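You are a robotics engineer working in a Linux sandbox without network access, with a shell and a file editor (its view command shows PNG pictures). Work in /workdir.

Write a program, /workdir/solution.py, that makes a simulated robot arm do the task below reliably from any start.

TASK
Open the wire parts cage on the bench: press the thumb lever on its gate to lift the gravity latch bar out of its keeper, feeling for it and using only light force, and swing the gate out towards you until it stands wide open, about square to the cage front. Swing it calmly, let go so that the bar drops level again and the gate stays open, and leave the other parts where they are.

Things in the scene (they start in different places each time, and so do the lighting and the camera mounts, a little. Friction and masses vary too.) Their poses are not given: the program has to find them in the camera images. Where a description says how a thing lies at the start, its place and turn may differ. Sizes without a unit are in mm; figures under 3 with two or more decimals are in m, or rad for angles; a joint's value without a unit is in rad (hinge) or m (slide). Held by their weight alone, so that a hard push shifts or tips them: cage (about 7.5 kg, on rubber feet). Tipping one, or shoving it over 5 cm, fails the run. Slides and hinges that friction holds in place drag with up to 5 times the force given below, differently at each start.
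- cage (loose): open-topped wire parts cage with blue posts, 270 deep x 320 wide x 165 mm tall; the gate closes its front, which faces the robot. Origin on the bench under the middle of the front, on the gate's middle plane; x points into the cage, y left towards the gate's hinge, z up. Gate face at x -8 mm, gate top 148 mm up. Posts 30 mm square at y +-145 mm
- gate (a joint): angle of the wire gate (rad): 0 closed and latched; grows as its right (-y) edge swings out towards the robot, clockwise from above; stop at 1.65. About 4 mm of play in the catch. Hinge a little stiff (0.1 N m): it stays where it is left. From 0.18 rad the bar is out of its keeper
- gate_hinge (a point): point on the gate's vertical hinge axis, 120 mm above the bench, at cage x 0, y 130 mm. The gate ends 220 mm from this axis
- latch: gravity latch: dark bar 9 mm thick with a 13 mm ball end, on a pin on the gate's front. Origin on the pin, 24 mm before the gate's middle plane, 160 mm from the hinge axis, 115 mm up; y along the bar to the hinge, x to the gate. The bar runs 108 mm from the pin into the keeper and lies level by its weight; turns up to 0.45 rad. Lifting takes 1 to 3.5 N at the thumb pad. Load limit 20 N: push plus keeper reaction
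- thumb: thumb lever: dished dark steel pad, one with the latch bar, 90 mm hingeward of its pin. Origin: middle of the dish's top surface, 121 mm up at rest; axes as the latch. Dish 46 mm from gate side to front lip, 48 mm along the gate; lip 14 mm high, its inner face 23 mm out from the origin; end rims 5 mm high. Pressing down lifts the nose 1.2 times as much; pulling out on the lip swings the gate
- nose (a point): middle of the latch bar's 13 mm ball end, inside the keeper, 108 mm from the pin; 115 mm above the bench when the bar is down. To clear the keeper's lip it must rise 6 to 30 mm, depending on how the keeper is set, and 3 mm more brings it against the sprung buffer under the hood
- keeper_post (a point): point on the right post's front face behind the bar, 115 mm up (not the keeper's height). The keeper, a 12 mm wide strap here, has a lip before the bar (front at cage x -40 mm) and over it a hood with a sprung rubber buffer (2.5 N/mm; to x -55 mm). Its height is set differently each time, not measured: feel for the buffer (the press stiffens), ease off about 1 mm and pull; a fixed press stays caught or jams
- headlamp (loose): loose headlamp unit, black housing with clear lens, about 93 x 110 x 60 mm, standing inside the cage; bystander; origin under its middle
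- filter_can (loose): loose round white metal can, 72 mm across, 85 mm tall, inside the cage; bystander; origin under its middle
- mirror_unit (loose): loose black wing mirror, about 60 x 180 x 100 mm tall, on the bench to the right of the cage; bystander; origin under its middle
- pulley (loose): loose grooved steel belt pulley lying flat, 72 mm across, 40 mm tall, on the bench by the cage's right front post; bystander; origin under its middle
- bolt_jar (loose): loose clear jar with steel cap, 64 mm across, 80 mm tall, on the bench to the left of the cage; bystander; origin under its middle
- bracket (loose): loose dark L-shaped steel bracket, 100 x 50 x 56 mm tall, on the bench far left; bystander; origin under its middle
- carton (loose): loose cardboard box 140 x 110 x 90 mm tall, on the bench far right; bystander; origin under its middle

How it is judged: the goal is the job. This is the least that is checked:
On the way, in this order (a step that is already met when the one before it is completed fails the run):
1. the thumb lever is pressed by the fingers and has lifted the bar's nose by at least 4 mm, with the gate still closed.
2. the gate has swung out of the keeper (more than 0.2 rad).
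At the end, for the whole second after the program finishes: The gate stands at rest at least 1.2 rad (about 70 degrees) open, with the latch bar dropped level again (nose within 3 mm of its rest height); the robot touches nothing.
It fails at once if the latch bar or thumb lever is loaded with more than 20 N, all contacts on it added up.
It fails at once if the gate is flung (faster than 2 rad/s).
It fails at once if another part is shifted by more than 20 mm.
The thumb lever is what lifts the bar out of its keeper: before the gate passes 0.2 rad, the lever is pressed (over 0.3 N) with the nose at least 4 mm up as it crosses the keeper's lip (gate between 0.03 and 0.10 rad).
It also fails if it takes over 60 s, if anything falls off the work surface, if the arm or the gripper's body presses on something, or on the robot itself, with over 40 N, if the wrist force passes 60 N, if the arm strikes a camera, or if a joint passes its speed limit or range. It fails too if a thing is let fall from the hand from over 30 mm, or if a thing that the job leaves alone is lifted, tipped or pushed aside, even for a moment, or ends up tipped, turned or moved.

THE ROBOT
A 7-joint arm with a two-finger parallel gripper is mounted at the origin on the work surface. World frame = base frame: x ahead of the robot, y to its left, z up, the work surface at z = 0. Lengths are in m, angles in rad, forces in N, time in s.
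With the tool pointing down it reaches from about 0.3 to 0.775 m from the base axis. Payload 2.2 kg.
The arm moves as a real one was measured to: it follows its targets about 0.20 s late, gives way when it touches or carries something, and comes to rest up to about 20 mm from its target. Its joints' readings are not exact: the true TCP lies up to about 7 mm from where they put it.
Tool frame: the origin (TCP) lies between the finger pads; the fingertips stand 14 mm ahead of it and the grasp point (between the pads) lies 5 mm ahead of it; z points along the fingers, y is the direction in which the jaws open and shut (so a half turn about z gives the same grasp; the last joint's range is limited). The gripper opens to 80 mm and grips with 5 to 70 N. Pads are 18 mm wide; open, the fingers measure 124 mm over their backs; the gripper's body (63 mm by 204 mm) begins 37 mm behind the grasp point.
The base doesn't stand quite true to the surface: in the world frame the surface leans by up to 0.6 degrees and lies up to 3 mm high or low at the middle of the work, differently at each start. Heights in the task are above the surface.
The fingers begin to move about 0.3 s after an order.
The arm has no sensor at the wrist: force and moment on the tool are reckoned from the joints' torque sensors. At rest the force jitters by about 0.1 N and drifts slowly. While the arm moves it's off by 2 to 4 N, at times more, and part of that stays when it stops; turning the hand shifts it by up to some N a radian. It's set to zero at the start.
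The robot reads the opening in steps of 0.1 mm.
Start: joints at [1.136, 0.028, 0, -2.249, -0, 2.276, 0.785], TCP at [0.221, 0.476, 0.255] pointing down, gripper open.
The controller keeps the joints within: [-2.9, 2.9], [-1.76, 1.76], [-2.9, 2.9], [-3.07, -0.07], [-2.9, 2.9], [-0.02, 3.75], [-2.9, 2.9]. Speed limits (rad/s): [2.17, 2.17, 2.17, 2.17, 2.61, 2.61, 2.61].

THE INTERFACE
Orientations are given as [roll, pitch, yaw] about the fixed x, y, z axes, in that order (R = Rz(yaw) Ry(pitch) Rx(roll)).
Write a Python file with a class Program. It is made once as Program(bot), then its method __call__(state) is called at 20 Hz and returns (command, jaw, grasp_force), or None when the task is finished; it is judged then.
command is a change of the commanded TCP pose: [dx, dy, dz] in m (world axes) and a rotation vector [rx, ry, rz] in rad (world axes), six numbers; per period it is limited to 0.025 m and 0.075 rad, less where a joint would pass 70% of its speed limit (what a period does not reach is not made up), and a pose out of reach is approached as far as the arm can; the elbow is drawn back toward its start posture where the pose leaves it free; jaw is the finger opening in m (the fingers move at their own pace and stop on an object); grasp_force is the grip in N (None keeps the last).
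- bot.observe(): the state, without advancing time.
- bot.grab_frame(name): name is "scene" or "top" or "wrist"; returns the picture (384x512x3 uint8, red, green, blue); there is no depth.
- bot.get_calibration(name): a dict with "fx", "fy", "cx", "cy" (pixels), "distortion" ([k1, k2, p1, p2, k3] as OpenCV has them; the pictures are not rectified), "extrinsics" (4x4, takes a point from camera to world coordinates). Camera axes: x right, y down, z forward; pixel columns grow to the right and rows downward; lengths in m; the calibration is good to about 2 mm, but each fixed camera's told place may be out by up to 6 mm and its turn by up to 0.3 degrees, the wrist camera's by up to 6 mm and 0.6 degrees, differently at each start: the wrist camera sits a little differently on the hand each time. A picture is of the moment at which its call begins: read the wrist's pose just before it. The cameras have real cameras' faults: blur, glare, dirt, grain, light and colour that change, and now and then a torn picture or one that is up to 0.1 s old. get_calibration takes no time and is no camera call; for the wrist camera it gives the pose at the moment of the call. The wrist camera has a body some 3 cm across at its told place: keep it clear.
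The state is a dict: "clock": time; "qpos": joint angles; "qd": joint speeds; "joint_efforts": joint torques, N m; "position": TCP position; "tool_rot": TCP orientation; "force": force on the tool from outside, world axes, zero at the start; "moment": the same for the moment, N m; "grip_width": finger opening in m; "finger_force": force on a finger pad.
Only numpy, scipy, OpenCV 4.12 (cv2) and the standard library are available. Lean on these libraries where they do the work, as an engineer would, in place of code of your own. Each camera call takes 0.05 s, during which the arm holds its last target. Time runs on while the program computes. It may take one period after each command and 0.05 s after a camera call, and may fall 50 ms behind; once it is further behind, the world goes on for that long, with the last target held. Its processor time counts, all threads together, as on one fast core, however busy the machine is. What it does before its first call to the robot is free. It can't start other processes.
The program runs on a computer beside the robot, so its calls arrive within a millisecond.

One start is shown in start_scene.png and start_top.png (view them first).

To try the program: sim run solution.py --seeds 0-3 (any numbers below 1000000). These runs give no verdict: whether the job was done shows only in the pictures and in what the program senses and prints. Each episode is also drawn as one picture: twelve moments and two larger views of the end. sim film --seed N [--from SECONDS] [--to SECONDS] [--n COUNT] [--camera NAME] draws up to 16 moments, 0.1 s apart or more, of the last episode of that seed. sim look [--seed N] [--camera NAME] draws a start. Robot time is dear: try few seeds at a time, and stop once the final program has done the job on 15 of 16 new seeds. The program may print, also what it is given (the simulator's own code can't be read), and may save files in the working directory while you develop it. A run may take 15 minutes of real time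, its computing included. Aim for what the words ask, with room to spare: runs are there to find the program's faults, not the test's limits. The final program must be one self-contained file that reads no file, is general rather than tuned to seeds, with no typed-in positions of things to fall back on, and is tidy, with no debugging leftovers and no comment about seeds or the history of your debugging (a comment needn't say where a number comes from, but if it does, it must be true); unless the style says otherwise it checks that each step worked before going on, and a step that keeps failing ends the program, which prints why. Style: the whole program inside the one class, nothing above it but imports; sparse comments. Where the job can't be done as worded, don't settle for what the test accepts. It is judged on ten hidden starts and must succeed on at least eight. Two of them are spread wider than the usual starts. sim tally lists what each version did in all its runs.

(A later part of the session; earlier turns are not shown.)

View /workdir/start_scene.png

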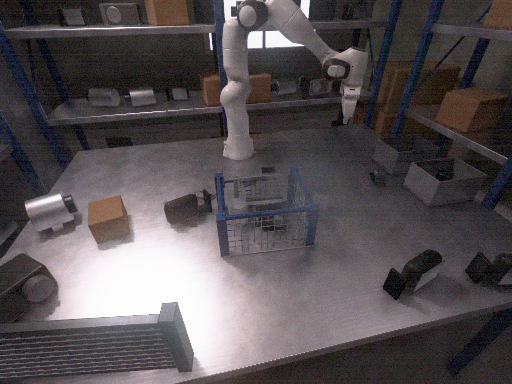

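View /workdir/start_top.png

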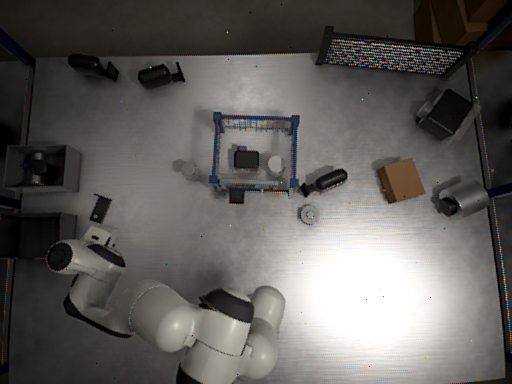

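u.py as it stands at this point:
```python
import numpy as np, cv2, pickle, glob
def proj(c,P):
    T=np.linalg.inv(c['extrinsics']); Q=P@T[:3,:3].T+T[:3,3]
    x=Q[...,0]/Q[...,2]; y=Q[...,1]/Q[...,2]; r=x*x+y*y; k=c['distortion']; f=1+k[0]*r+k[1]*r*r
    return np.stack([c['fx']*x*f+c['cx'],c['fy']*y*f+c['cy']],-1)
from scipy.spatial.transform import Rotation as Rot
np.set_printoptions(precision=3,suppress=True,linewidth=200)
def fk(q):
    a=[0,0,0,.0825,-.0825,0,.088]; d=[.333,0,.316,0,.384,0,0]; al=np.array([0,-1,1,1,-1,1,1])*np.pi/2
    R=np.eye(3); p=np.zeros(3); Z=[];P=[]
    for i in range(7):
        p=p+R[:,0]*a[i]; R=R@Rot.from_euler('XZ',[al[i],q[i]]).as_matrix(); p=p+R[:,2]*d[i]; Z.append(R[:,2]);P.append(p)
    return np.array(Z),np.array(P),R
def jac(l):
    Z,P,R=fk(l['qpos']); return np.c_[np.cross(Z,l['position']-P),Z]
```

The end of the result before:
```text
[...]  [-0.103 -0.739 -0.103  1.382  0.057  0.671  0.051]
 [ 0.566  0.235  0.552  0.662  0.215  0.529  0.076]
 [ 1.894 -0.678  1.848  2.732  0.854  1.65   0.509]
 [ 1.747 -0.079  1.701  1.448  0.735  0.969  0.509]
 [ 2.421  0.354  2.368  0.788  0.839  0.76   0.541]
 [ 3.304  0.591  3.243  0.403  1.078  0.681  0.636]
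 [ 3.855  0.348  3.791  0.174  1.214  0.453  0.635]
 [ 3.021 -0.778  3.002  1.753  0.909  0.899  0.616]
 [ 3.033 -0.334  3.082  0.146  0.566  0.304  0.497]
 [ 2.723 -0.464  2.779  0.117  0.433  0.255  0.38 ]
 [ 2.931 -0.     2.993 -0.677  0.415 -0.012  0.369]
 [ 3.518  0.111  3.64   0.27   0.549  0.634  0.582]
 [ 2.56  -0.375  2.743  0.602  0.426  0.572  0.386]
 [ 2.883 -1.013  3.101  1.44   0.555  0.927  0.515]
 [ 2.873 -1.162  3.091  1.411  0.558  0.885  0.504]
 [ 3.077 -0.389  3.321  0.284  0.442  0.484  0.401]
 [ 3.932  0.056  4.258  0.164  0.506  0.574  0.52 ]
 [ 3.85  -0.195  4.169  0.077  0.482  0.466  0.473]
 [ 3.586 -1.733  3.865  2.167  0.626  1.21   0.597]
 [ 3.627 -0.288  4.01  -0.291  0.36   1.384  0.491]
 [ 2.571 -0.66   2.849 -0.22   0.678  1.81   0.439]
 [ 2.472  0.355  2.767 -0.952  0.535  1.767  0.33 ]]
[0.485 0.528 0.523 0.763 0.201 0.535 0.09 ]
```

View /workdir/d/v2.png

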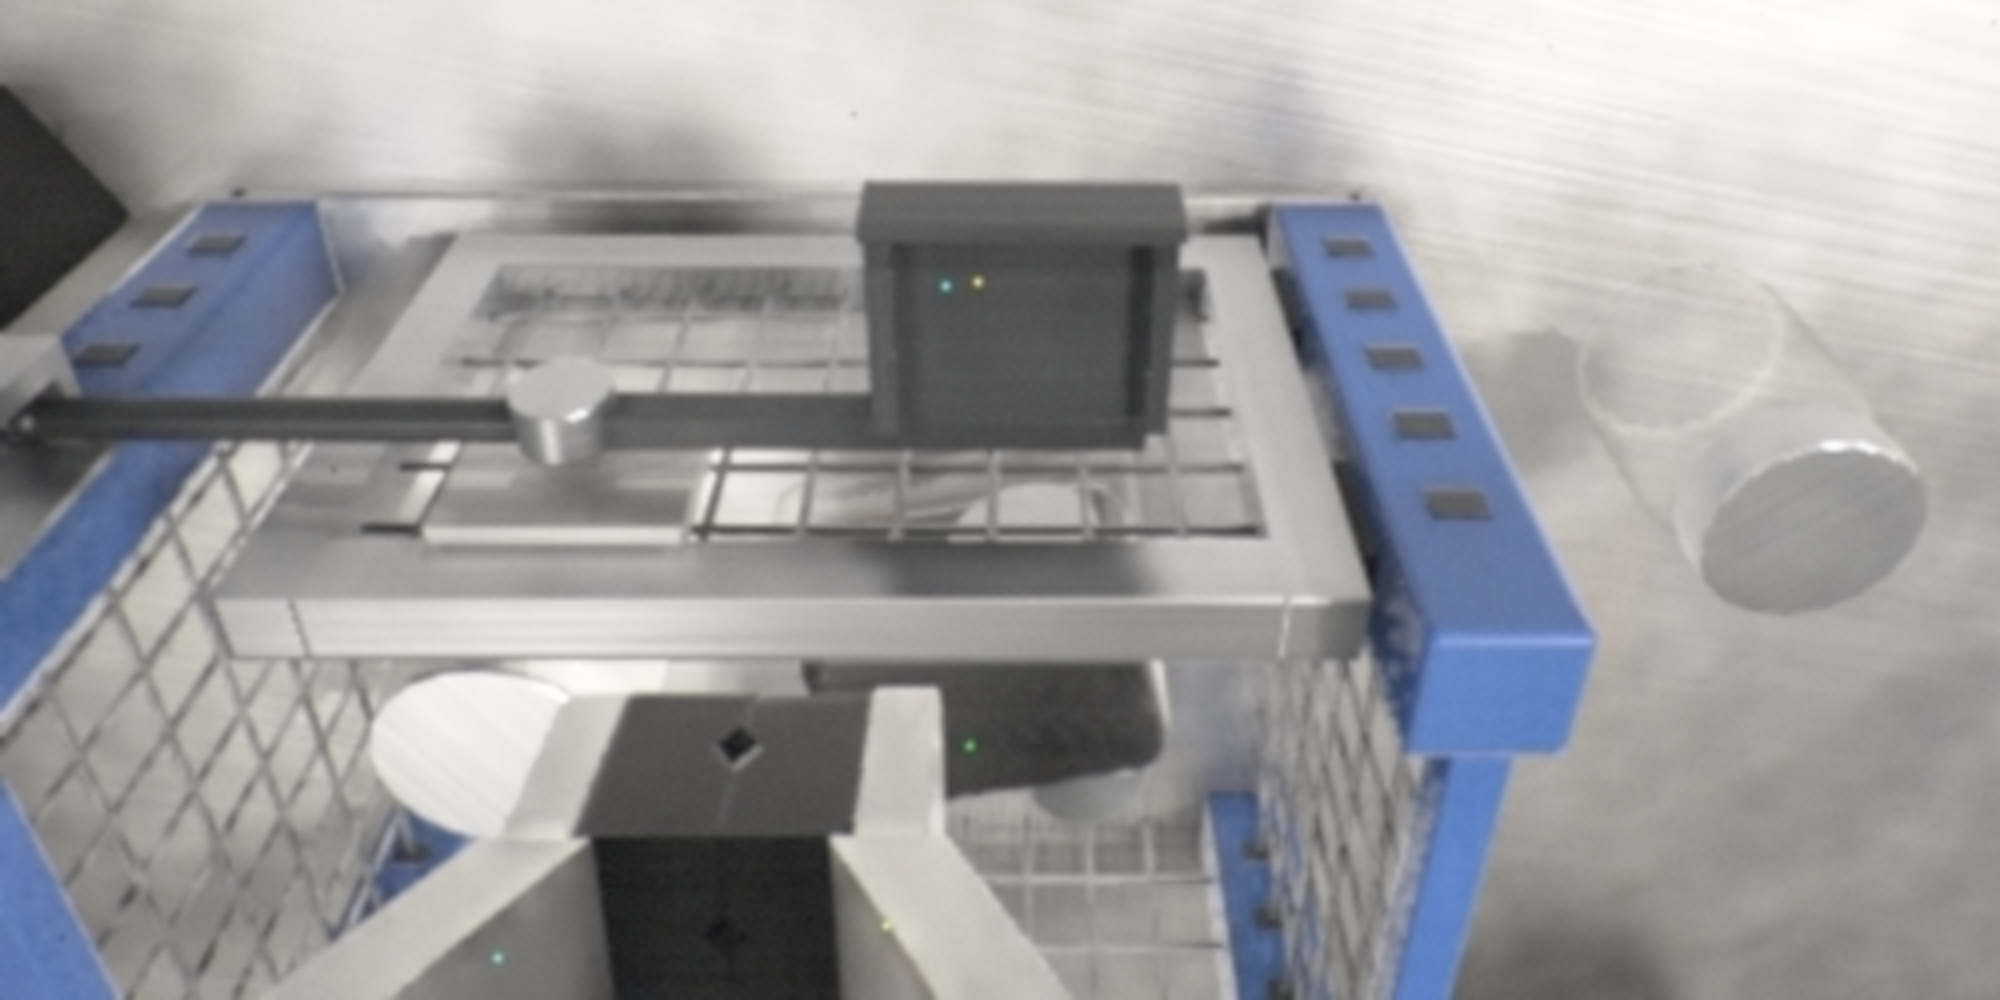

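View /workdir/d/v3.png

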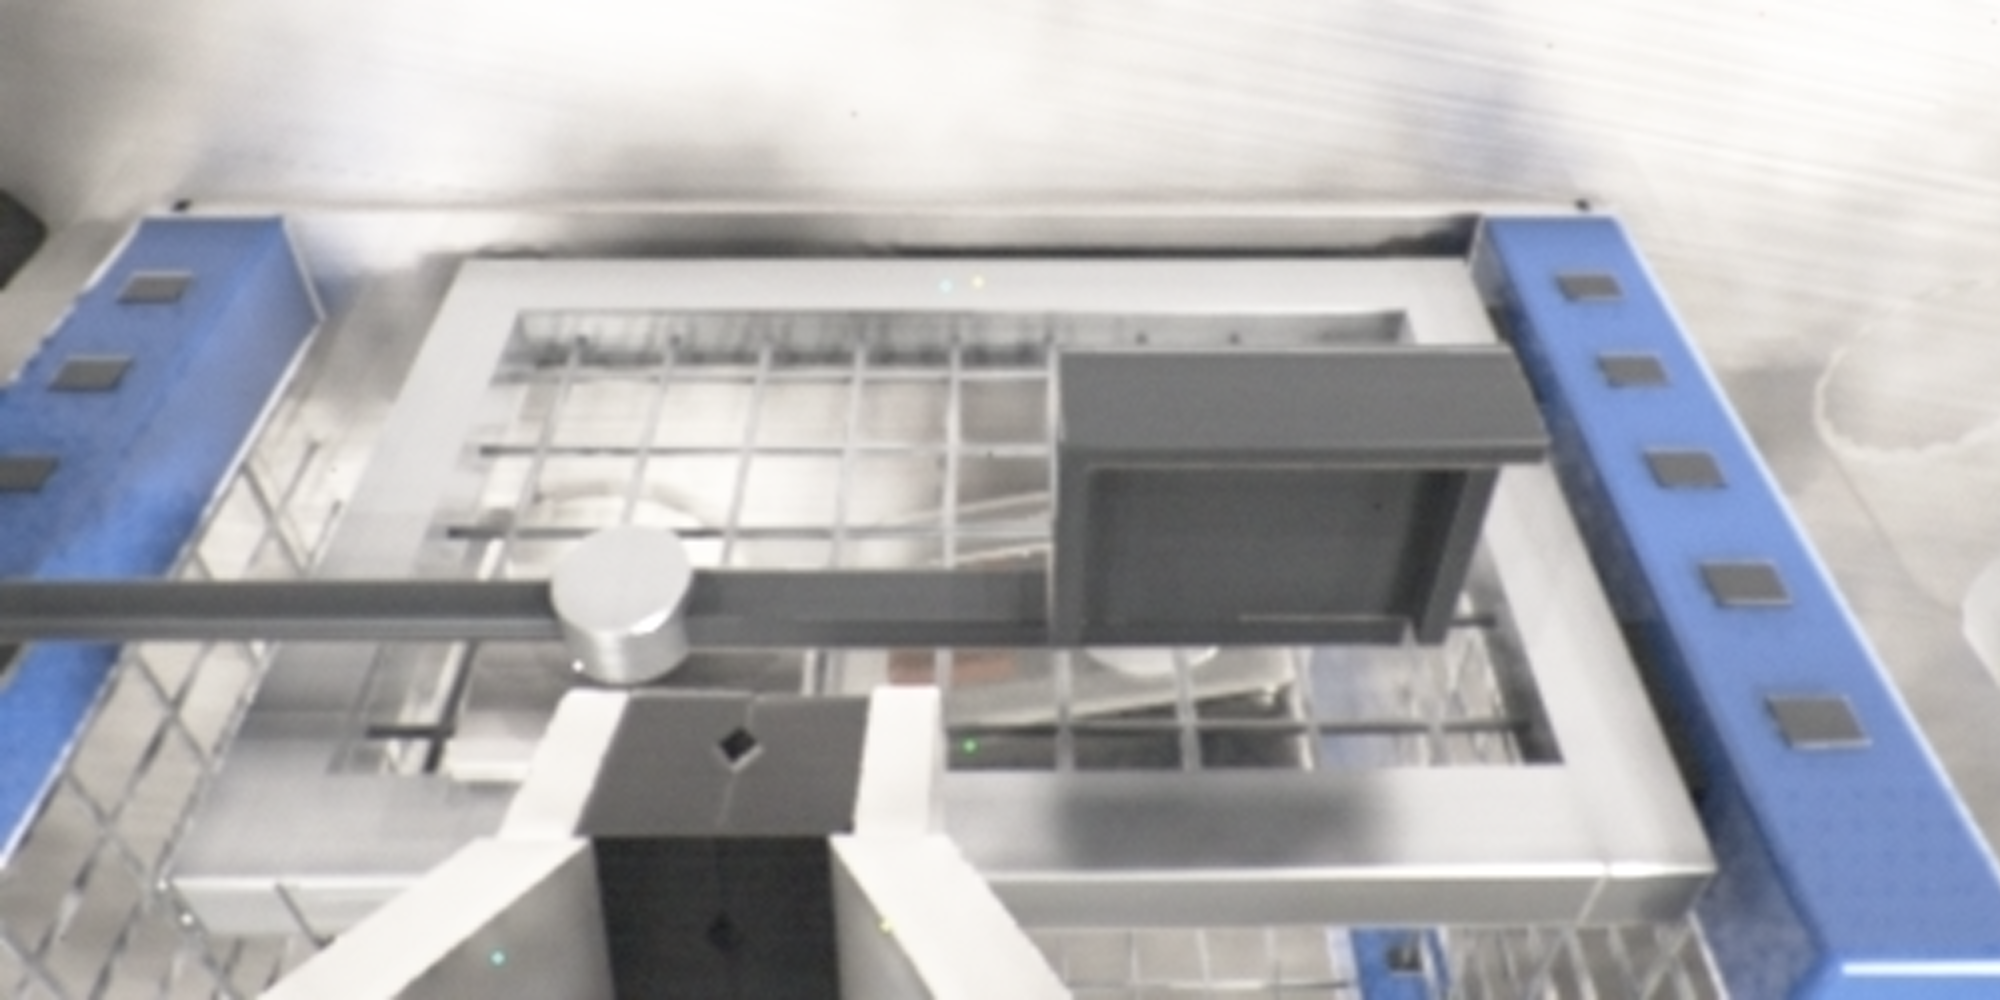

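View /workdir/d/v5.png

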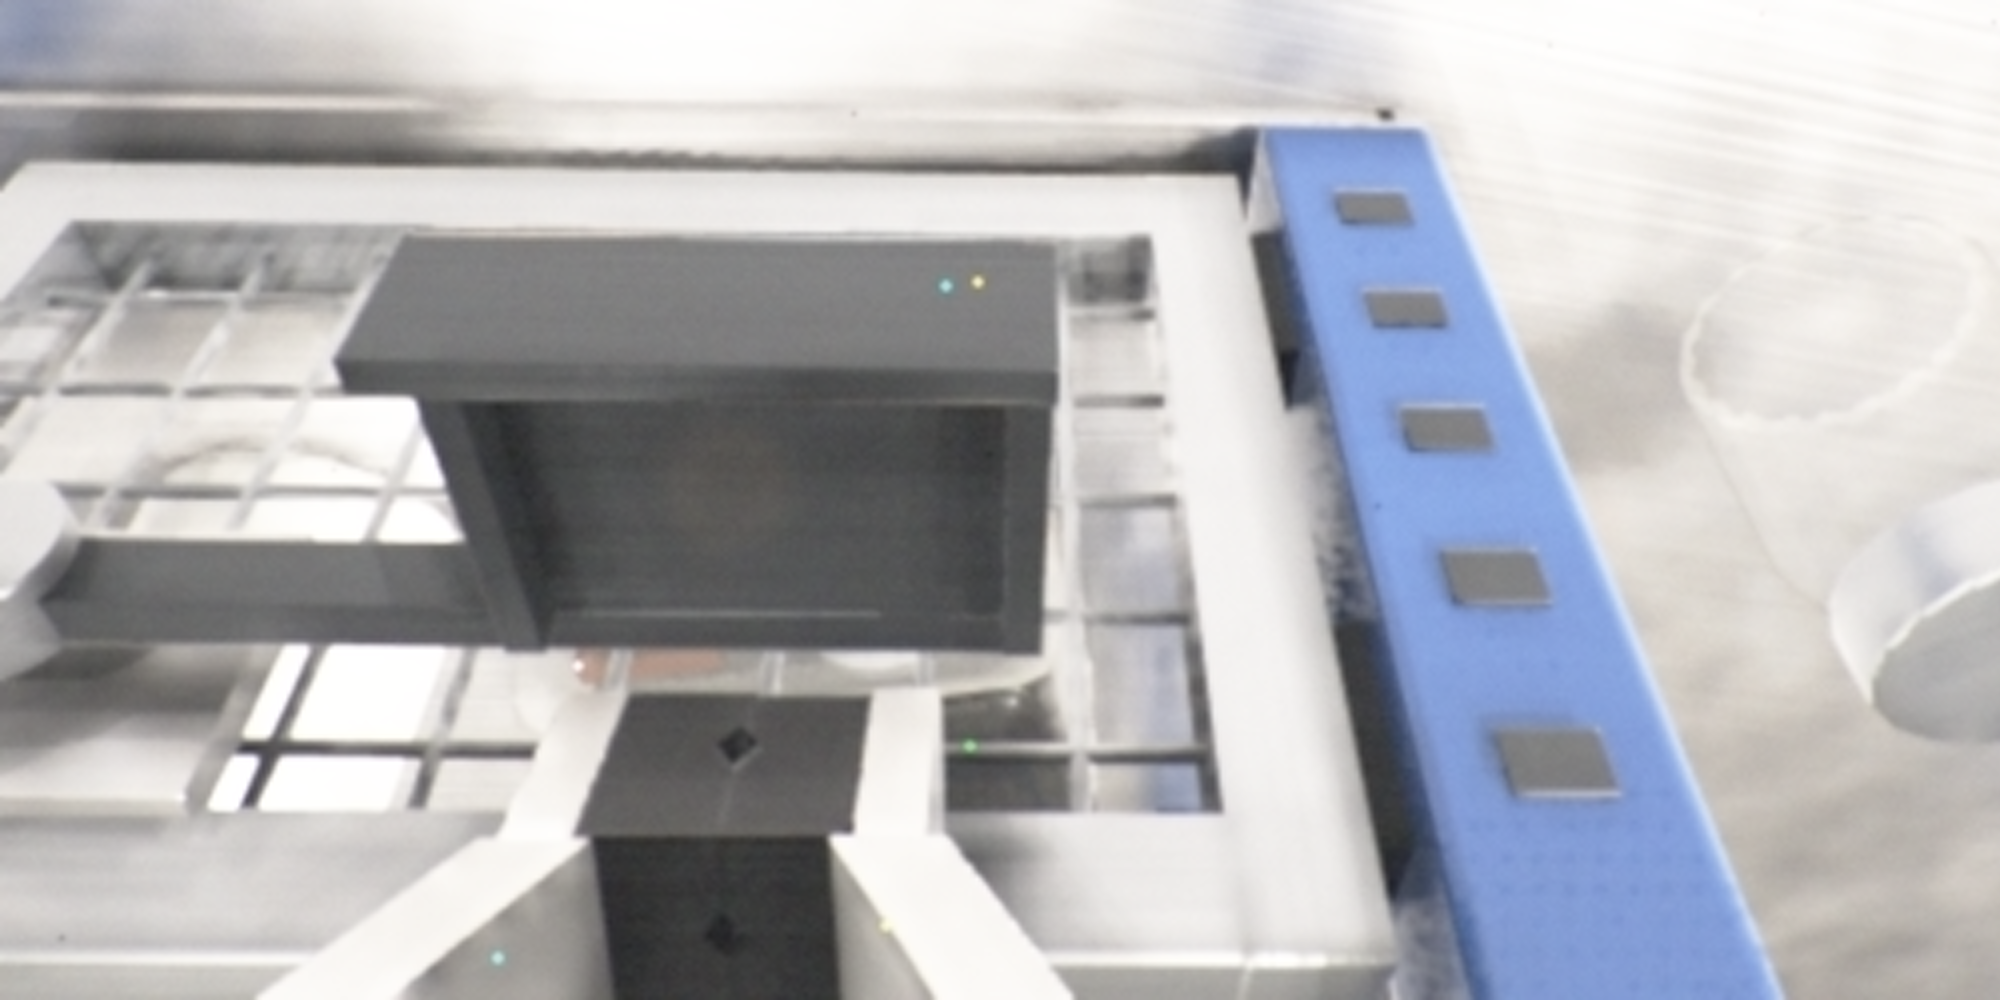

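```bash
cd /workdir; cat > tri.py <<'E'
from u import *
from scipy.optimize import least_squares
d=pickle.load(open(sorted(glob.glob('d/r_*'))[0],'rb'))
O={'lipBL':{2:(864,183),3:(1058,349),5:(403,237)},'lipBR':{2:(1180,185),3:(1508,347),5:(1056,243)},
'lipTL':{3:(1060,440),5:(333,358)},'lipTR':{3:(1551,440),5:(1058,368)},
'lipIL':{2:(858,240),5:(345,394)},'lipIR':{2:(1186,242),3:(1543,462),5:(1057,405)},
'rimR':{2:(1167,434),3:(1443,642),5:(1041,653)},'rimL':{3:(1053,645),5:(505,650)},
's1':{2:(1346,247),3:(1588,286),5:(1373,207)},'s2':{2:(1369,298),3:(1632,370),5:(1406,308)},'s3':{2:(1394,357),3:(1684,468),5:(1447,428)},'s4':{2:(1423,425),3:(1745,583),5:(1496,576)},'s5':{2:(1457,505),3:(1817,721),5:(1557,762)},
'r1':{2:(216,244),3:(155,288)},'r2':{2:(164,296),3:(89,374)},
'pBR':{2:(1381,205),3:(1617,215),5:(1424,127)},'pTL':{2:(1432,636),3:(1835,968)},
'gTR':{2:(1370,596),3:(1714,866),5:(1393,958)},'gTL':{2:(215,598),3:(170,878)},'gBL':{2:(456,235),3:(464,260),5:(28,162)},'gBR':{2:(1258,237),3:(1464,260),5:(1236,176)},
'giTR':{2:(1268,537),3:(1564,766),5:(1222,811)},'giBR':{3:(1405,311),5:(1149,236)},'giBL':{2:(499,265),3:(518,313),5:(75,222)},
'pin':{2:(560,390),3:(622,590)},'barB':{2:(870,396),3:(1049,571),5:(467,545)},'rpB':{2:(316,203),3:(282,217)}}
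K=list(O); cg=d['cage']
def cam(k,e):
    c=dict(d['pics'][k][1]); D=np.eye(4); D[:3,:3]=Rot.from_rotvec(e[3:]).as_matrix(); D[:3,3]=e[:3]; c['extrinsics']=c['extrinsics']@D; return c
px=lambda p: (np.array(p)+.5)/4-.5+[0,134]
def res(v):
    e=v[:6]; R=Rot.from_euler('xyz',v[9:12]); t=v[6:9]; P=dict(zip(K,v[12:].reshape(-1,3))); r=[]
    for n in K:
        for k,p in O[n].items(): r+=list(proj(cam(k,e),R.apply(P[n])+t)-px(p))
    for p,q in (((-.015,.16,.165),(1598,634)),((.015,.16,.165),(1566,753)),((.015,.13,.165),(1402,753))): r+=list(proj(cam(2,e),R.apply(p)+t)-px(q))
    c=[P[n][1]-.145 for n in ('s1','s3','s5')]+[P[n][1]+.145 for n in ('r1','r2')]+[P[n][0]+.0155 for n in ('s1','s5','r1','r2')]+[P['gTR'][2]-.148,P['gTL'][2]-.148,P['pin'][2]-.115,P['pin'][1]+.03,P['lipTR'][2]-.135]
    return np.r_[r,np.array(c)*1000,e[:3]/.01,e[3:]/.02]
s=least_squares(res,np.r_[np.zeros(6),cg[:2],0,0,0,cg[2],np.tile([-.02,.05,.1],len(K))])
print(s.x[:12]*1e3,cg,np.std(s.fun))
for n,p in zip(K,s.x[12:].reshape(-1,3)): print(n,(p*1e3).round(1))
c=cam(5,s.x[:6]); st=d['pics'][5][3]; R=Rot.from_euler('xyz',st['tool_rot']); E=c['extrinsics']
o=R.inv().apply(E[:3,3]-st['position'])
for p in ((739,745),(628,694),(868,697),(578,834),(853,833),(568,690),(940,688),(500,835),(944,835),(260,998),(1072,998),(606,998),(843,998),(596,840),(832,840)):
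    u=px(p); v=R.inv().apply(E[:3,:3]@[(u[0]-c['cx'])/c['fx'],(u[1]-c['cy'])/c['fy'],1]); print(p,((o+v*(.009-o[0])/v[0])*1e3).round(1))
E
python3 tri.py
```

```text
[ -0.238  -8.476   2.079  17.53   35.056   5.708 578.285  20.97   -0.318  14.553   7.989 202.89 ] [0.59  0.018 0.2  ] 0.6525426681808175
lipBL [-79.1  32.3 118. ]
lipBR [-78.8  88.2 117.9]
lipTL [-79.1  31.9 132.9]
lipTR [-80.6  87.7 135.1]
lipIL [-77.4  33.  135.1]
lipIR [-76.9  87.7 135.3]
rimR [-28.8  88.1 125.3]
rimL [-29.7  32.4 125.6]
s1 [-15.4 145.2  31.6]
s2 [-14.2 145.7  54.9]
s3 [-15.3 145.2  80.8]
s4 [-15.  145.4 105.3]
s5 [-15.3 145.1 130.6]
r1 [ -15.4 -144.7   28.4]
r2 [ -15.6 -144.8   53.6]
pBR [-13.  161.    4.9]
pTL [-16.4 130.2 166. ]
gTR [ -8.3 124.5 148.2]
gTL [-10.3 -88.  147.9]
gBL [ -4.4 -91.8   6.7]
gBR [ -7.  126.3  12.4]
giTR [ -8.5 108.5 132.4]
giBR [ -6.9 109.4  29.1]
giBL [ -4.  -75.2  23.3]
pin [-31.8 -29.8 115.8]
barB [-40.2  30.6 121.5]
rpB [ -15.8 -128.     6.3]
(739, 745) [ 9.   3.7 15.4]
(628, 694) [ 9.  -6.5 21.8]
(868, 697) [ 9.  13.4 20.9]
(578, 834) [ 9.  -6.4  6.2]
(853, 833) [ 9.  13.4  5.8]
(568, 690) [  9.  -11.6  22.5]
(940, 688) [ 9.  19.3 21.9]
(500, 835) [  9.  -12.    6.3]
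(944, 835) [ 9.  20.   5.4]
(260, 998) [  9.  -22.5  -7.1]
(1072, 998) [ 9.  28.3 -8.6]
(606, 998) [ 9.  -0.9 -7.8]
(843, 998) [ 9.  13.9 -8.2]
(596, 840) [ 9.  -5.   5.6]
(832, 840) [ 9.  11.9  5.1]
```

```bash
cd /workdir; for s in $(seq 2 17); do f=$(sim look --seed $s --camera wrist | sed 's/picture: //'); cp $f d/w_$s.png; done; python3 -c "
from u import *
ims=[cv2.imread('d/w_%d.png'%s)[244:] for s in range(2,18)]
d=pickle.load(open(sorted(glob.glob('d/r_*'))[0],'rb')); _,c,_,st,_=d['pics'][1]; R=Rot.from_euler('xyz',st['tool_rot'])
uv=proj(c,st['position']+R.apply([[.009,y,z] for y in (-.04,.04) for z in (.014,-.004)])); print(uv)
o=[]
for i in ims:
    i=(255*(i/i.max())**.6).astype('u1')
    for u in uv: cv2.circle(i,(int(u[0]),int(u[1]-244)),2,(0,0,255),-1)
    o.append(i[:,:420])
cv2.imwrite('d/m.png',np.vstack([np.hstack(o[i:i+4]) for i in range(0,16,4)]))
"
```

View /workdir/d/m.png

```text
[[ 61.601 285.354]
 [ 27.159 324.838]
 [309.504 285.715]
 [318.972 325.373]]
```

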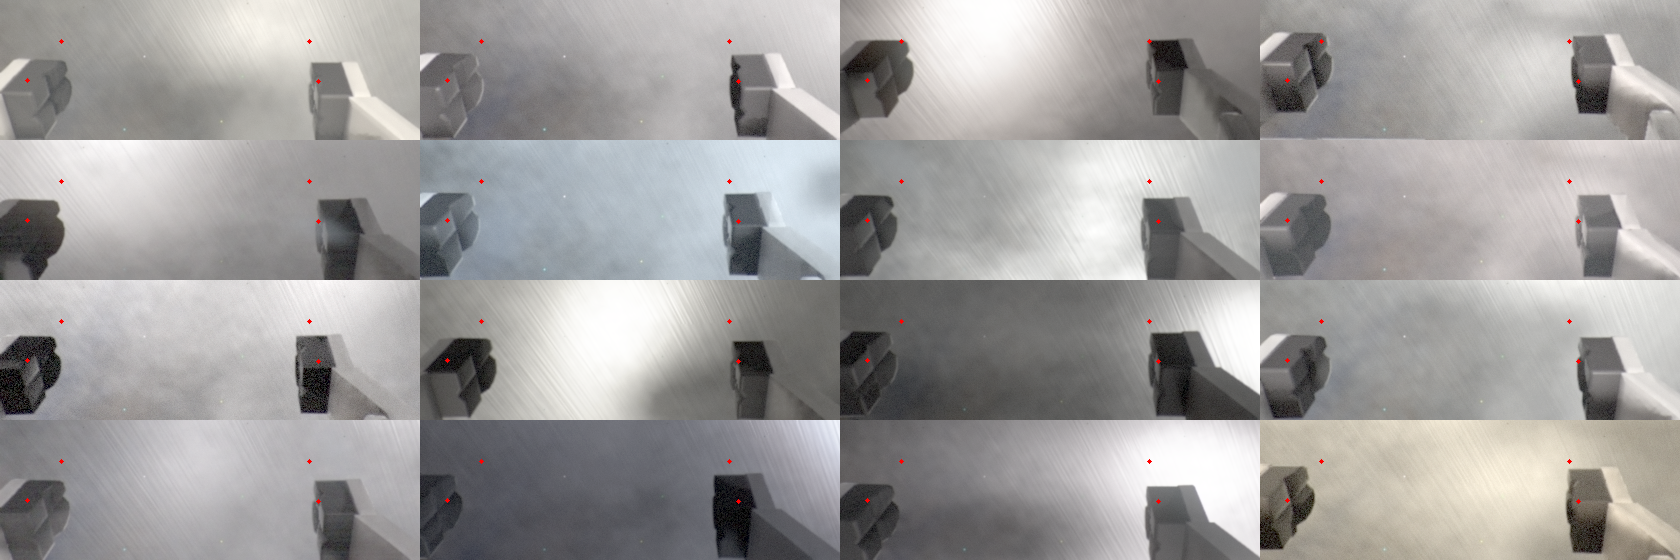

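```bash
cd /workdir; cat > solution.py <<'E'
from collections import deque

import cv2
import numpy as np
from scipy.optimize import minimize
from scipy.spatial.transform import Rotation


class Program:
    """Opens the cage gate with the closed fingertips in the thumb dish."""

    class Failure(Exception):
        pass

    DT = 0.05
    LAG = 4                                     # periods by which the arm trails its target
    TIP = np.array([0, 0, 0.014])               # tool frame
    HINGE = np.array([0, 0.130, 0])             # cage frame, as are the next two
    PIN = np.array([-0.024, -0.030, 0.115])
    DISH = np.array([-0.052, 0.060, 0.121])
    LEAN = 0.06                                 # keeps the gripper's body off the gate

    def __init__(self, bot):
        cv2.setNumThreads(1)
        self.bot = bot
        self.state = bot.observe()
        self.sent = (self.state["position"].copy(), self.hand())
        self.goals = deque([(self.tip(), self.hand())] * (self.LAG + 1), self.LAG + 1)
        self.trim = np.zeros(6)
        self.jaw = 0.0
        self.mount_error = np.zeros(3)
        self.cage = None                        # x, y, z, yaw
        self.skew = 0.0
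        self.steps = self.run()

    def __call__(self, state):
        self.state = state
        command = next(self.steps, None)
        return None if command is None else (command, self.jaw, 30.0)

    # Frames

    def hand(self):
        return Rotation.from_euler("xyz", self.state["tool_rot"])

    def tip(self):
        return self.state["position"] + self.hand().apply(self.TIP)

    def gate_axes(self, angle=0.0):
        return Rotation.from_euler("z", self.cage[3] - angle)

    def to_world(self, point, angle=0.0):
        """Where a point of the closed gate goes when the gate opens by angle."""
        hinge = self.cage[:3] + self.gate_axes().apply(self.HINGE)
        return hinge + self.gate_axes(angle).apply(point - self.HINGE)

    def tip_on_gate(self, angle=0.0):
        return self.HINGE + self.gate_axes(angle).inv().apply(self.tip() - self.to_world(self.HINGE))

    def pose(self, point, angle=0.0):
        """Fingertips at a gate point, the wrist camera facing the gate."""
        facing = Rotation.from_euler("xzy", [np.pi, np.pi + self.skew, -self.LEAN])
        return self.to_world(point, angle), self.gate_axes(angle) * facing

    # Motion

    def step(self, tip, hand, gain=0.1):
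        """One period towards a fingertip pose, trimming away the arm's standing error."""
        due_tip, due_hand = self.goals[1]
        self.trim[:3] += gain * (due_tip - self.tip())
        self.trim[3:] += np.min(gain) * 0.5 * (due_hand * self.hand().inv()).as_rotvec()
        limit = np.repeat([0.035, 0.08], 3)
        self.trim = np.clip(self.trim, -limit, limit)
        self.goals.append((tip, hand))
        position = tip - hand.apply(self.TIP) + self.trim[:3]
        rotation = Rotation.from_rotvec(self.trim[3:]) * hand
        command = np.r_[position - self.sent[0], (rotation * self.sent[1].inv()).as_rotvec()]
        self.sent = (position, rotation)
        return command

    def move(self, tip, hand, seconds, gain=0.05):
        start_tip, start_hand = self.goals[-1]
        turn = (hand * start_hand.inv()).as_rotvec()
        for phase in np.linspace(0, np.pi, round(seconds / self.DT) + 1)[1:]:
            share = (1 - np.cos(phase)) / 2
            yield self.step(start_tip + share * (tip - start_tip),
                            Rotation.from_rotvec(share * turn) * start_hand, gain)

    def hold(self, seconds, gain=0.1):
        for _ in range(round(seconds / self.DT)):
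            yield self.step(*self.goals[-1], gain)

    def settle(self, tolerance):
        for _ in range(12):
            yield from self.hold(0.3)
            if np.linalg.norm(self.goals[-1][0] - self.tip()) < tolerance:
                return
        raise self.Failure("the arm does not reach its target")

    # Vision

    @staticmethod
    def project(camera, points):
        pose = camera["extrinsics"]
        local = (points - pose[:3, 3]) @ pose[:3, :3]
        xy = local[..., :2] / local[..., 2:]
        r2 = np.minimum((xy ** 2).sum(-1, keepdims=True), 1.0)
        k1, k2 = camera["distortion"][:2]
        xy = xy * (1 + k1 * r2 + k2 * r2 ** 2)
        return (xy * [camera["fx"], camera["fy"]] + [camera["cx"], camera["cy"]]).astype(np.float32)

    def look(self, name):
        camera = dict(self.bot.get_calibration(name))
        if name == "wrist":
            pose = camera["extrinsics"] = np.array(camera["extrinsics"])
            pose[:3, 3] += pose[:3, :3] @ self.mount_error
        frames = [self.bot.grab_frame(name) for _ in range(3)]
        return camera, np.sort(frames, axis=0)[1].astype(np.float32)

    def match_rails(self, view):
        """Matches the blue U of rails and posts in the top view. Returns pose and score."""
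        camera, image = view
        cell, half = 0.004, 56
        image = cv2.GaussianBlur(image, (0, 0), 0.8)
        blue = np.clip((image[..., 2] - image[..., :2].mean(-1)) / (image.mean(-1) + 20), -0.2, 0.5)
        x, y = np.mgrid[0.2:1.15:cell, -0.6:0.6:cell]
        pixels = self.project(camera, np.dstack([x, y, np.full_like(x, 0.16)]))
        plan = cv2.remap(blue, pixels, None, cv2.INTER_LINEAR)
        a, b = np.mgrid[-half:half + 1, -half:half + 1] * cell

        def band(offset, width):
            return np.clip((width / 2 - abs(offset)) / cell + 0.5, 0, 1)

        best = (None, -1.0)
        for yaw in np.arange(-0.8, 0.8, 0.02):
            c, s = np.cos(yaw), np.sin(yaw)
            u, v = a * c + b * s, abs(b * c - a * s)
            shape = np.maximum.reduce([band(u, 0.24) * band(v - 0.145, 0.014),
                                       band(u - 0.12, 0.014) * band(v, 0.29),
                                       band(abs(u) - 0.12, 0.03) * band(v - 0.145, 0.03)])
            scores = cv2.matchTemplate(plan, shape.astype(np.float32), cv2.TM_CCOEFF_NORMED)
            _, score, _, (col, row) = cv2.minMaxLoc(scores)
            if score > best[1]:
                middle = (row + half, col + half)
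                best = (np.array([x[middle] - 0.12 * c, y[middle] - 0.12 * s, 0, yaw]), score)
        return best

    @staticmethod
    def segments(outlines):
        return np.array([pair for line in outlines for pair in zip(line, line[1:])]) / 1000

    def finger_edges(self):
        """Edges of the closed fingertips' camera side, in the tool frame."""
        lines = [[(9, -9, 14), (9, 0, 14), (9, 9, 14)]]
        for side in (-1, 1):
            lines.append([(9, 9.3 * side, 14), (9, 9.3 * side, -2)])
            lines.append([(9, 14.3 * side, 14), (9, 14.9 * side, -2), (9, 23.5 * side, -15)])
        return self.segments(lines)

    def cage_edges(self):
        """Edges of the dish, gate frame, posts and post slots, in the cage frame."""
        lines = [[(-29, 32, 126), (-62, 32, 126)], [(-29, 88, 126), (-62, 88, 126)],
                 [(-79, 32, 135), (-79, 32, 118), (-79, 60, 118), (-79, 88, 118), (-79, 88, 135)],
                 [(-8, -90, 148), (-8, -90, 10), (-8, 20, 10)],
                 [(-8, 125, 10), (-8, 125, 148), (-8, 20, 148), (-8, -90, 148)],
                 [(8, 125, 148), (8, 20, 148), (8, -90, 148)],
                 [(-8, 109, 26), (-8, 109, 132), (-8, 20, 132)],
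                 [(-15, 130, 6), (-15, 160, 6), (-15, 160, 85), (-15, 160, 165), (15, 160, 165), (15, 130, 165)],
                 [(-15, -130, 6), (-15, -160, 6), (-15, -160, 85)]]
        for y, z in [(145, z) for z in range(30, 131, 25)] + [(-145, 30), (-145, 55)]:
            lines.append([(-15.5, y + dy, z + dz) for dy, dz in ((-5, -4), (5, -4), (5, 4), (-5, 4), (-5, -4))])
        return self.segments(lines)

    def edge_scorer(self, view, blur):
        """Returns a function rating, from 0 to 1, how well sets of 3-D segments lie on image edges."""
        camera, image = view
        smooth = cv2.GaussianBlur(np.log(image + 15), (0, 0), blur)
        slopes = [cv2.Sobel(smooth, cv2.CV_32F, 1 - axis, axis) * blur / 8 for axis in (0, 1)]
        along = np.linspace(0.1, 0.9, 8, dtype=np.float32)[:, None]

        def score(edges):
            ends = self.project(camera, edges).reshape(-1, 2, 2)
            span = ends[:, 1] - ends[:, 0]
            pixels = ends[:, :1] + along * span[:, None]
            du, dv = (cv2.remap(slope, pixels, None, cv2.INTER_LINEAR).mean(1) for slope in slopes)
            across = np.linalg.norm(du * span[:, 1:] - dv * span[:, :1], axis=1) / np.linalg.norm(span, axis=1)
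            return (across / (across + 0.04)).reshape(edges.shape[:-2]).mean(-1)

        return score

    @staticmethod
    def polish(score, start, steps):
        simplex = np.vstack([start, start + np.diag(steps)])
        result = minimize(lambda p: -score(p), start, method="Nelder-Mead",
                          options={"initial_simplex": simplex, "xatol": 1e-4, "fatol": 1e-3})
        return result.x, -result.fun

    def fit_fingers(self, view):
        """Where the fingertips appear shows how far the camera sits from its told place."""
        edges = self.state["position"] + self.finger_edges() @ self.hand().as_matrix().T
        axes = view[0]["extrinsics"][:3, :3]
        score = self.edge_scorer(view, 1.2)
        grid = np.mgrid[-10:10.1:0.5, -10:10.1:0.5, 0:1].reshape(3, -1).T / 1000
        start = grid[np.argmax(score(edges - (grid @ axes.T)[:, None, None]))]
        shift, quality = self.polish(lambda p: score(edges - axes[:, :2] @ p), start[:2], [0.0004] * 2)
        return np.r_[shift, 0], quality

    def fit_cage(self, view, reach):
        """Refines the cage's pose from a wrist view, searching within reach of the present one."""
        model = self.cage_edges()

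        def placed(pose):
            return pose[:3] + model @ Rotation.from_euler("z", pose[3]).as_matrix().T

        coarse, fine = self.edge_scorer(view, 2.0), self.edge_scorer(view, 1.0)
        sweep = np.linspace(-reach, reach, 17)
        fits = []
        for rise in sweep[4:13:2]:
            grid = np.array([(dx, dy, rise) for dx in sweep for dy in sweep])
            shift = grid[np.argmax(coarse(placed(self.cage) + grid[:, None, None]))]
            pose, _ = self.polish(lambda p: coarse(placed(p)), self.cage + np.r_[shift, 0], [0.002] * 3 + [0.02])
            fits.append(self.polish(lambda p: fine(placed(p)), pose, [0.001] * 3 + [0.005]))
        return max(fits, key=lambda fit: fit[1])
E
cat > tv.py <<'E'
from u import *
import time
from solution import Program
out=[]
for f in sorted(glob.glob('d/r_*'))[:2]:
    d=pickle.load(open(f,'rb')); P=Program.__new__(Program); cg=d['cage']; P.cage=np.r_[cg[:2],0,cg[2]]
    for k in (2,3,5):
        _,c,im,st,_=d['pics'][k]; P.state=st; v=(c,im.astype('f'))
        t=time.process_time(); e,q=P.fit_fingers(v); c['extrinsics'][:3,3]+=c['extrinsics'][:3,:3]@e
        P.cage,q2=P.fit_cage(v,.022 if k==2 else .008); print(e*1e3,q,P.cage*1e3,q2,time.process_time()-t)
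        o=cv2.resize((255*(im[...,::-1]/im.max())**.7).astype('u1'),None,fx=2,fy=2,interpolation=cv2.INTER_CUBIC)
        for E in (P.cage[:3]+P.cage_edges()@P.gate_axes().as_matrix().T, st['position']+P.finger_edges()@P.hand().as_matrix().T):
            for a,b in (P.project(c,E)*2+.5).round().astype(int): cv2.line(o,a,b,(0,0,255),1)
        if k!=3: out.append(o[250:])
cv2.imwrite('d/m.png',np.vstack([np.hstack(out[:2]),np.hstack(out[2:])]))
E
python3 tv.py
```

View /workdir/d/m.png

```text
[-1.541 -4.631  0.   ] 0.7793169021606445 [588.11    9.301   7.524 192.1  ] 0.6757766604423523 0.34146888200000003
[-1.277 -4.898  0.   ] 0.7205460667610168 [585.829  11.586   6.644 196.974] 0.6156467199325562 0.3359560830000001
[-1.481 -4.122  0.   ] 0.6911758184432983 [583.334  12.986   7.438 177.962] 0.4636697769165039 0.35421006399999966
[ 5.05  -4.275  0.   ] 0.7653481960296631 [ 621.273  117.173    4.321 -105.34 ] 0.6803921461105347 0.35146423400000026
[ 4.882 -3.645  0.   ] 0.7266622185707092 [ 618.882  120.766    3.993 -103.748] 0.6623192429542542 0.3229510010000003
[ 5.128 -4.691  0.   ] 0.7670373320579529 [ 617.088  121.642    1.719 -104.402] 0.4836826026439667 0.3725445989999998
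```

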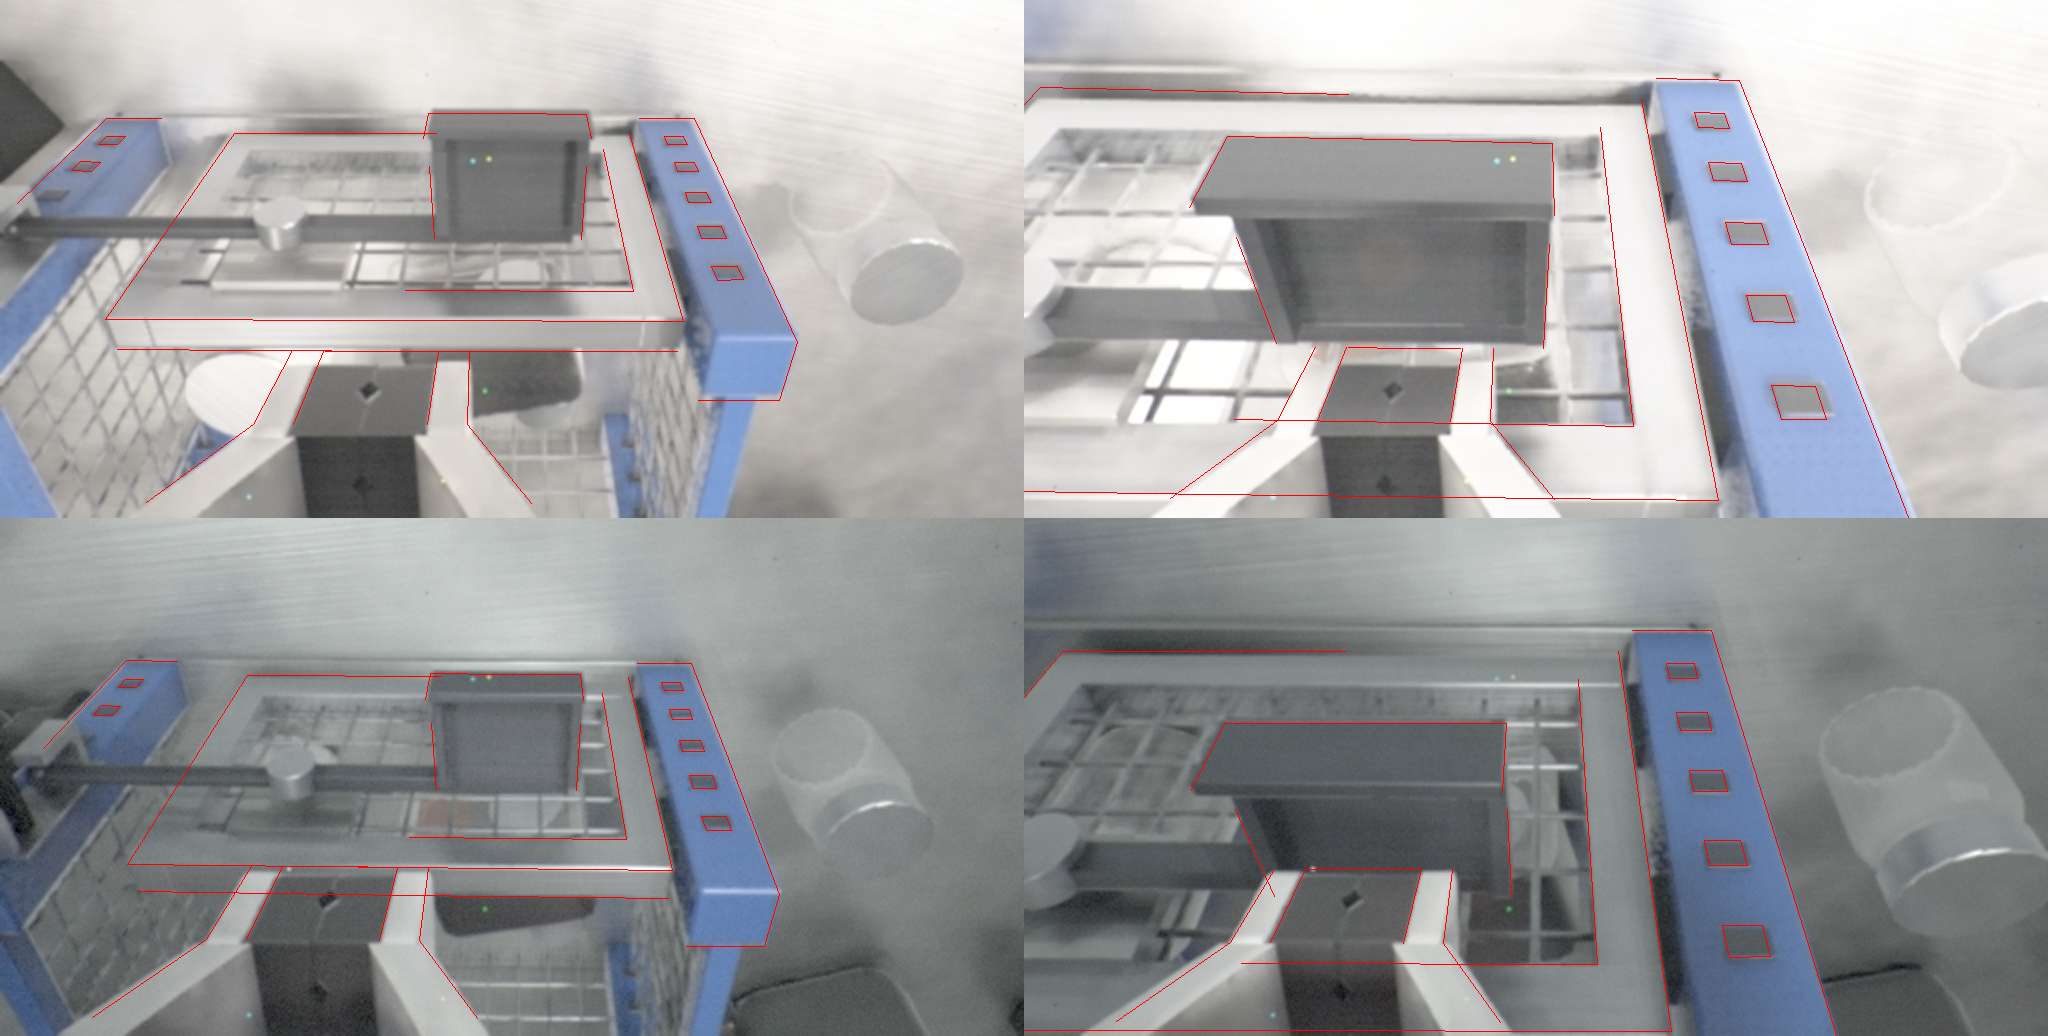

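```bash
cd /workdir; cat > tb.py <<'E'
from u import *
import sys
from scipy.optimize import least_squares
from solution import Program
def cam(c,e):
    c=dict(c); D=np.eye(4); D[:3,:3]=Rot.from_rotvec(e[3:6]).as_matrix(); D[:3,3]=e[:3]; c['extrinsics']=c['extrinsics']@D; return c
for f in sorted(glob.glob('d/r_*'))[:2]:
    d=pickle.load(open(f,'rb')); P=Program.__new__(Program); cg=d['cage']; P.cage=np.r_[cg[:2],0,cg[2]]
    M=P.cage_edges(); obs=[]
    for k in range(2,7):
        _,c,im,st,_=d['pics'][k]; v=(c,im.astype('f'))
        P.cage,q=P.fit_cage(v,.022 if k==2 else .008); print(k,P.to_world(P.DISH)*1e3,P.cage[3],q,c['extrinsics'][:3,3]*1e3)
        g=cv2.GaussianBlur(np.log(v[1]+15),(0,0),.7)
        for m in M:
            a,b=proj(c,P.cage[:3]+P.gate_axes().apply(m))
            if min(*a,*b)<5 or max(a[0],b[0])>506 or max(a[1],b[1])>378: continue
            n=np.array([b[1]-a[1],a[0]-b[0]]); n/=np.linalg.norm(n); o=np.arange(-3,3.01,.125)
            pts=a+np.linspace(.1,.9,20)[:,None,None]*(b-a)+o[:,None]*n
            pr=cv2.remap(g,pts.astype('f'),None,cv2.INTER_CUBIC).mean(0); gr=np.linalg.norm(pr[8:]-pr[:-8],axis=1); i=gr.argmax()
            if 0<i<len(gr)-1 and gr[i]>.05: obs.append((c,m.mean(0),n,n@((a+b)/2)+o[i+4]))
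    def res(v):
        R=Rot.from_euler('xyz',v[9:12])
        return np.r_[[n@proj(cam(c,v),R.apply(m)+v[6:9])-o for c,m,n,o in obs],v[:3]/.01,v[3:6]/.03,v[9:11]/.02]
    s=least_squares(res,np.r_[np.zeros(6),P.cage[:3],0,0,P.cage[3]],loss='soft_l1',f_scale=.4,x_scale=.01)
    print(s.x*1e3,np.std(s.fun),'\n',np.sqrt(np.diag(np.linalg.inv(s.jac.T@s.jac)))*400)
px=lambda p: (np.array(p)+.5)/4-.5+[0,134]
d=pickle.load(open(sorted(glob.glob('d/r_*'))[0],'rb'))
c=cam(d['pics'][5][1],np.array([-.0015,-.0067,0,0,0,0])); st=d['pics'][5][3]; R=Rot.from_euler('xyz',st['tool_rot']); E=c['extrinsics']
o=R.inv().apply(E[:3,3]-st['position']); print(st['grip_width'])
for p in ((739,745),(628,694),(868,697),(578,834),(853,833),(568,690),(940,688),(500,835),(944,835),(260,998),(1072,998),(606,998),(843,998),(596,840),(832,840)):
    u=px(p); v=R.inv().apply(E[:3,:3]@[(u[0]-c['cx'])/c['fx'],(u[1]-c['cy'])/c['fy'],1]); print(p,((o+v*(.009-o[0])/v[0])*1e3).round(1))
E
python3 tb.py
```

```text
2 [529.383  60.558 130.714] 0.19219519778514582 0.6761424541473389 [386.736  35.197 343.542]
3 [526.638  62.241 130.671] 0.19671957079691646 0.6157603859901428 [389.824   3.856 251.422]
4 [525.672  64.661 130.539] 0.18375344935434745 0.45644545555114746 [386.322  62.146 221.383]
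5 [524.348  64.942 131.052] 0.17772371377223845 0.46362540125846863 [417.408  69.168 218.985]
6 [525.797  67.527 131.602] 0.18740073791434106 0.4805232286453247 [375.803  14.8   186.372]
[  0.978 -20.182   4.765  13.031  34.887  -1.624 572.897  22.22   -9.424  18.802  -1.63  205.837] 1.4661168747428208 
 [4.122 1.269 0.788 1.93  1.74  2.566 1.362 4.108 0.993 2.113 2.496 2.673]
2 [578.876 176.93  127.73 ] -0.10525012381131205 0.6804147958755493 [414.303 201.792 342.376]
3 [575.667 180.721 127.37 ] -0.1036218977704744 0.6622850298881531 [408.529 173.165 250.526]
4 [575.259 181.317 126.027] -0.10346871955288559 0.4735540747642517 [419.952 228.371 220.781]
5 [574.704 181.216 125.695] -0.10374813565434762 0.48364242911338806 [453.91  228.687 218.769]
6 [568.751 182.919 122.046] -0.1103662636682791 0.595885157585144 [386.786 185.48  176.899]
[  0.415 -13.394  26.988   0.644  34.601 -17.238 630.276 125.492 -24.519  13.728  -5.621 -72.507] 1.380624760346831 
 [3.871 1.336 0.708 2.115 1.591 2.743 1.125 3.907 1.069 2.099 2.682 2.613]
0.000408
(739, 745) [ 9.  -0.5  8. ]
(628, 694) [  9.  -10.5  13.9]
(868, 697) [ 9.   8.7 13.5]
(578, 834) [  9.  -10.   -0.9]
(853, 833) [ 9.   9.2 -0.8]
(568, 690) [  9.  -15.5  14.4]
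(940, 688) [ 9.  14.4 14.6]
(500, 835) [  9.  -15.5  -1. ]
(944, 835) [ 9.  15.6 -1. ]
(260, 998) [  9.  -25.5 -14.1]
(1072, 998) [  9.   24.1 -14.2]
(606, 998) [  9.   -4.3 -14.1]
(843, 998) [  9.   10.2 -14.2]
(596, 840) [ 9.  -8.6 -1.4]
(832, 840) [ 9.   7.8 -1.5]
```

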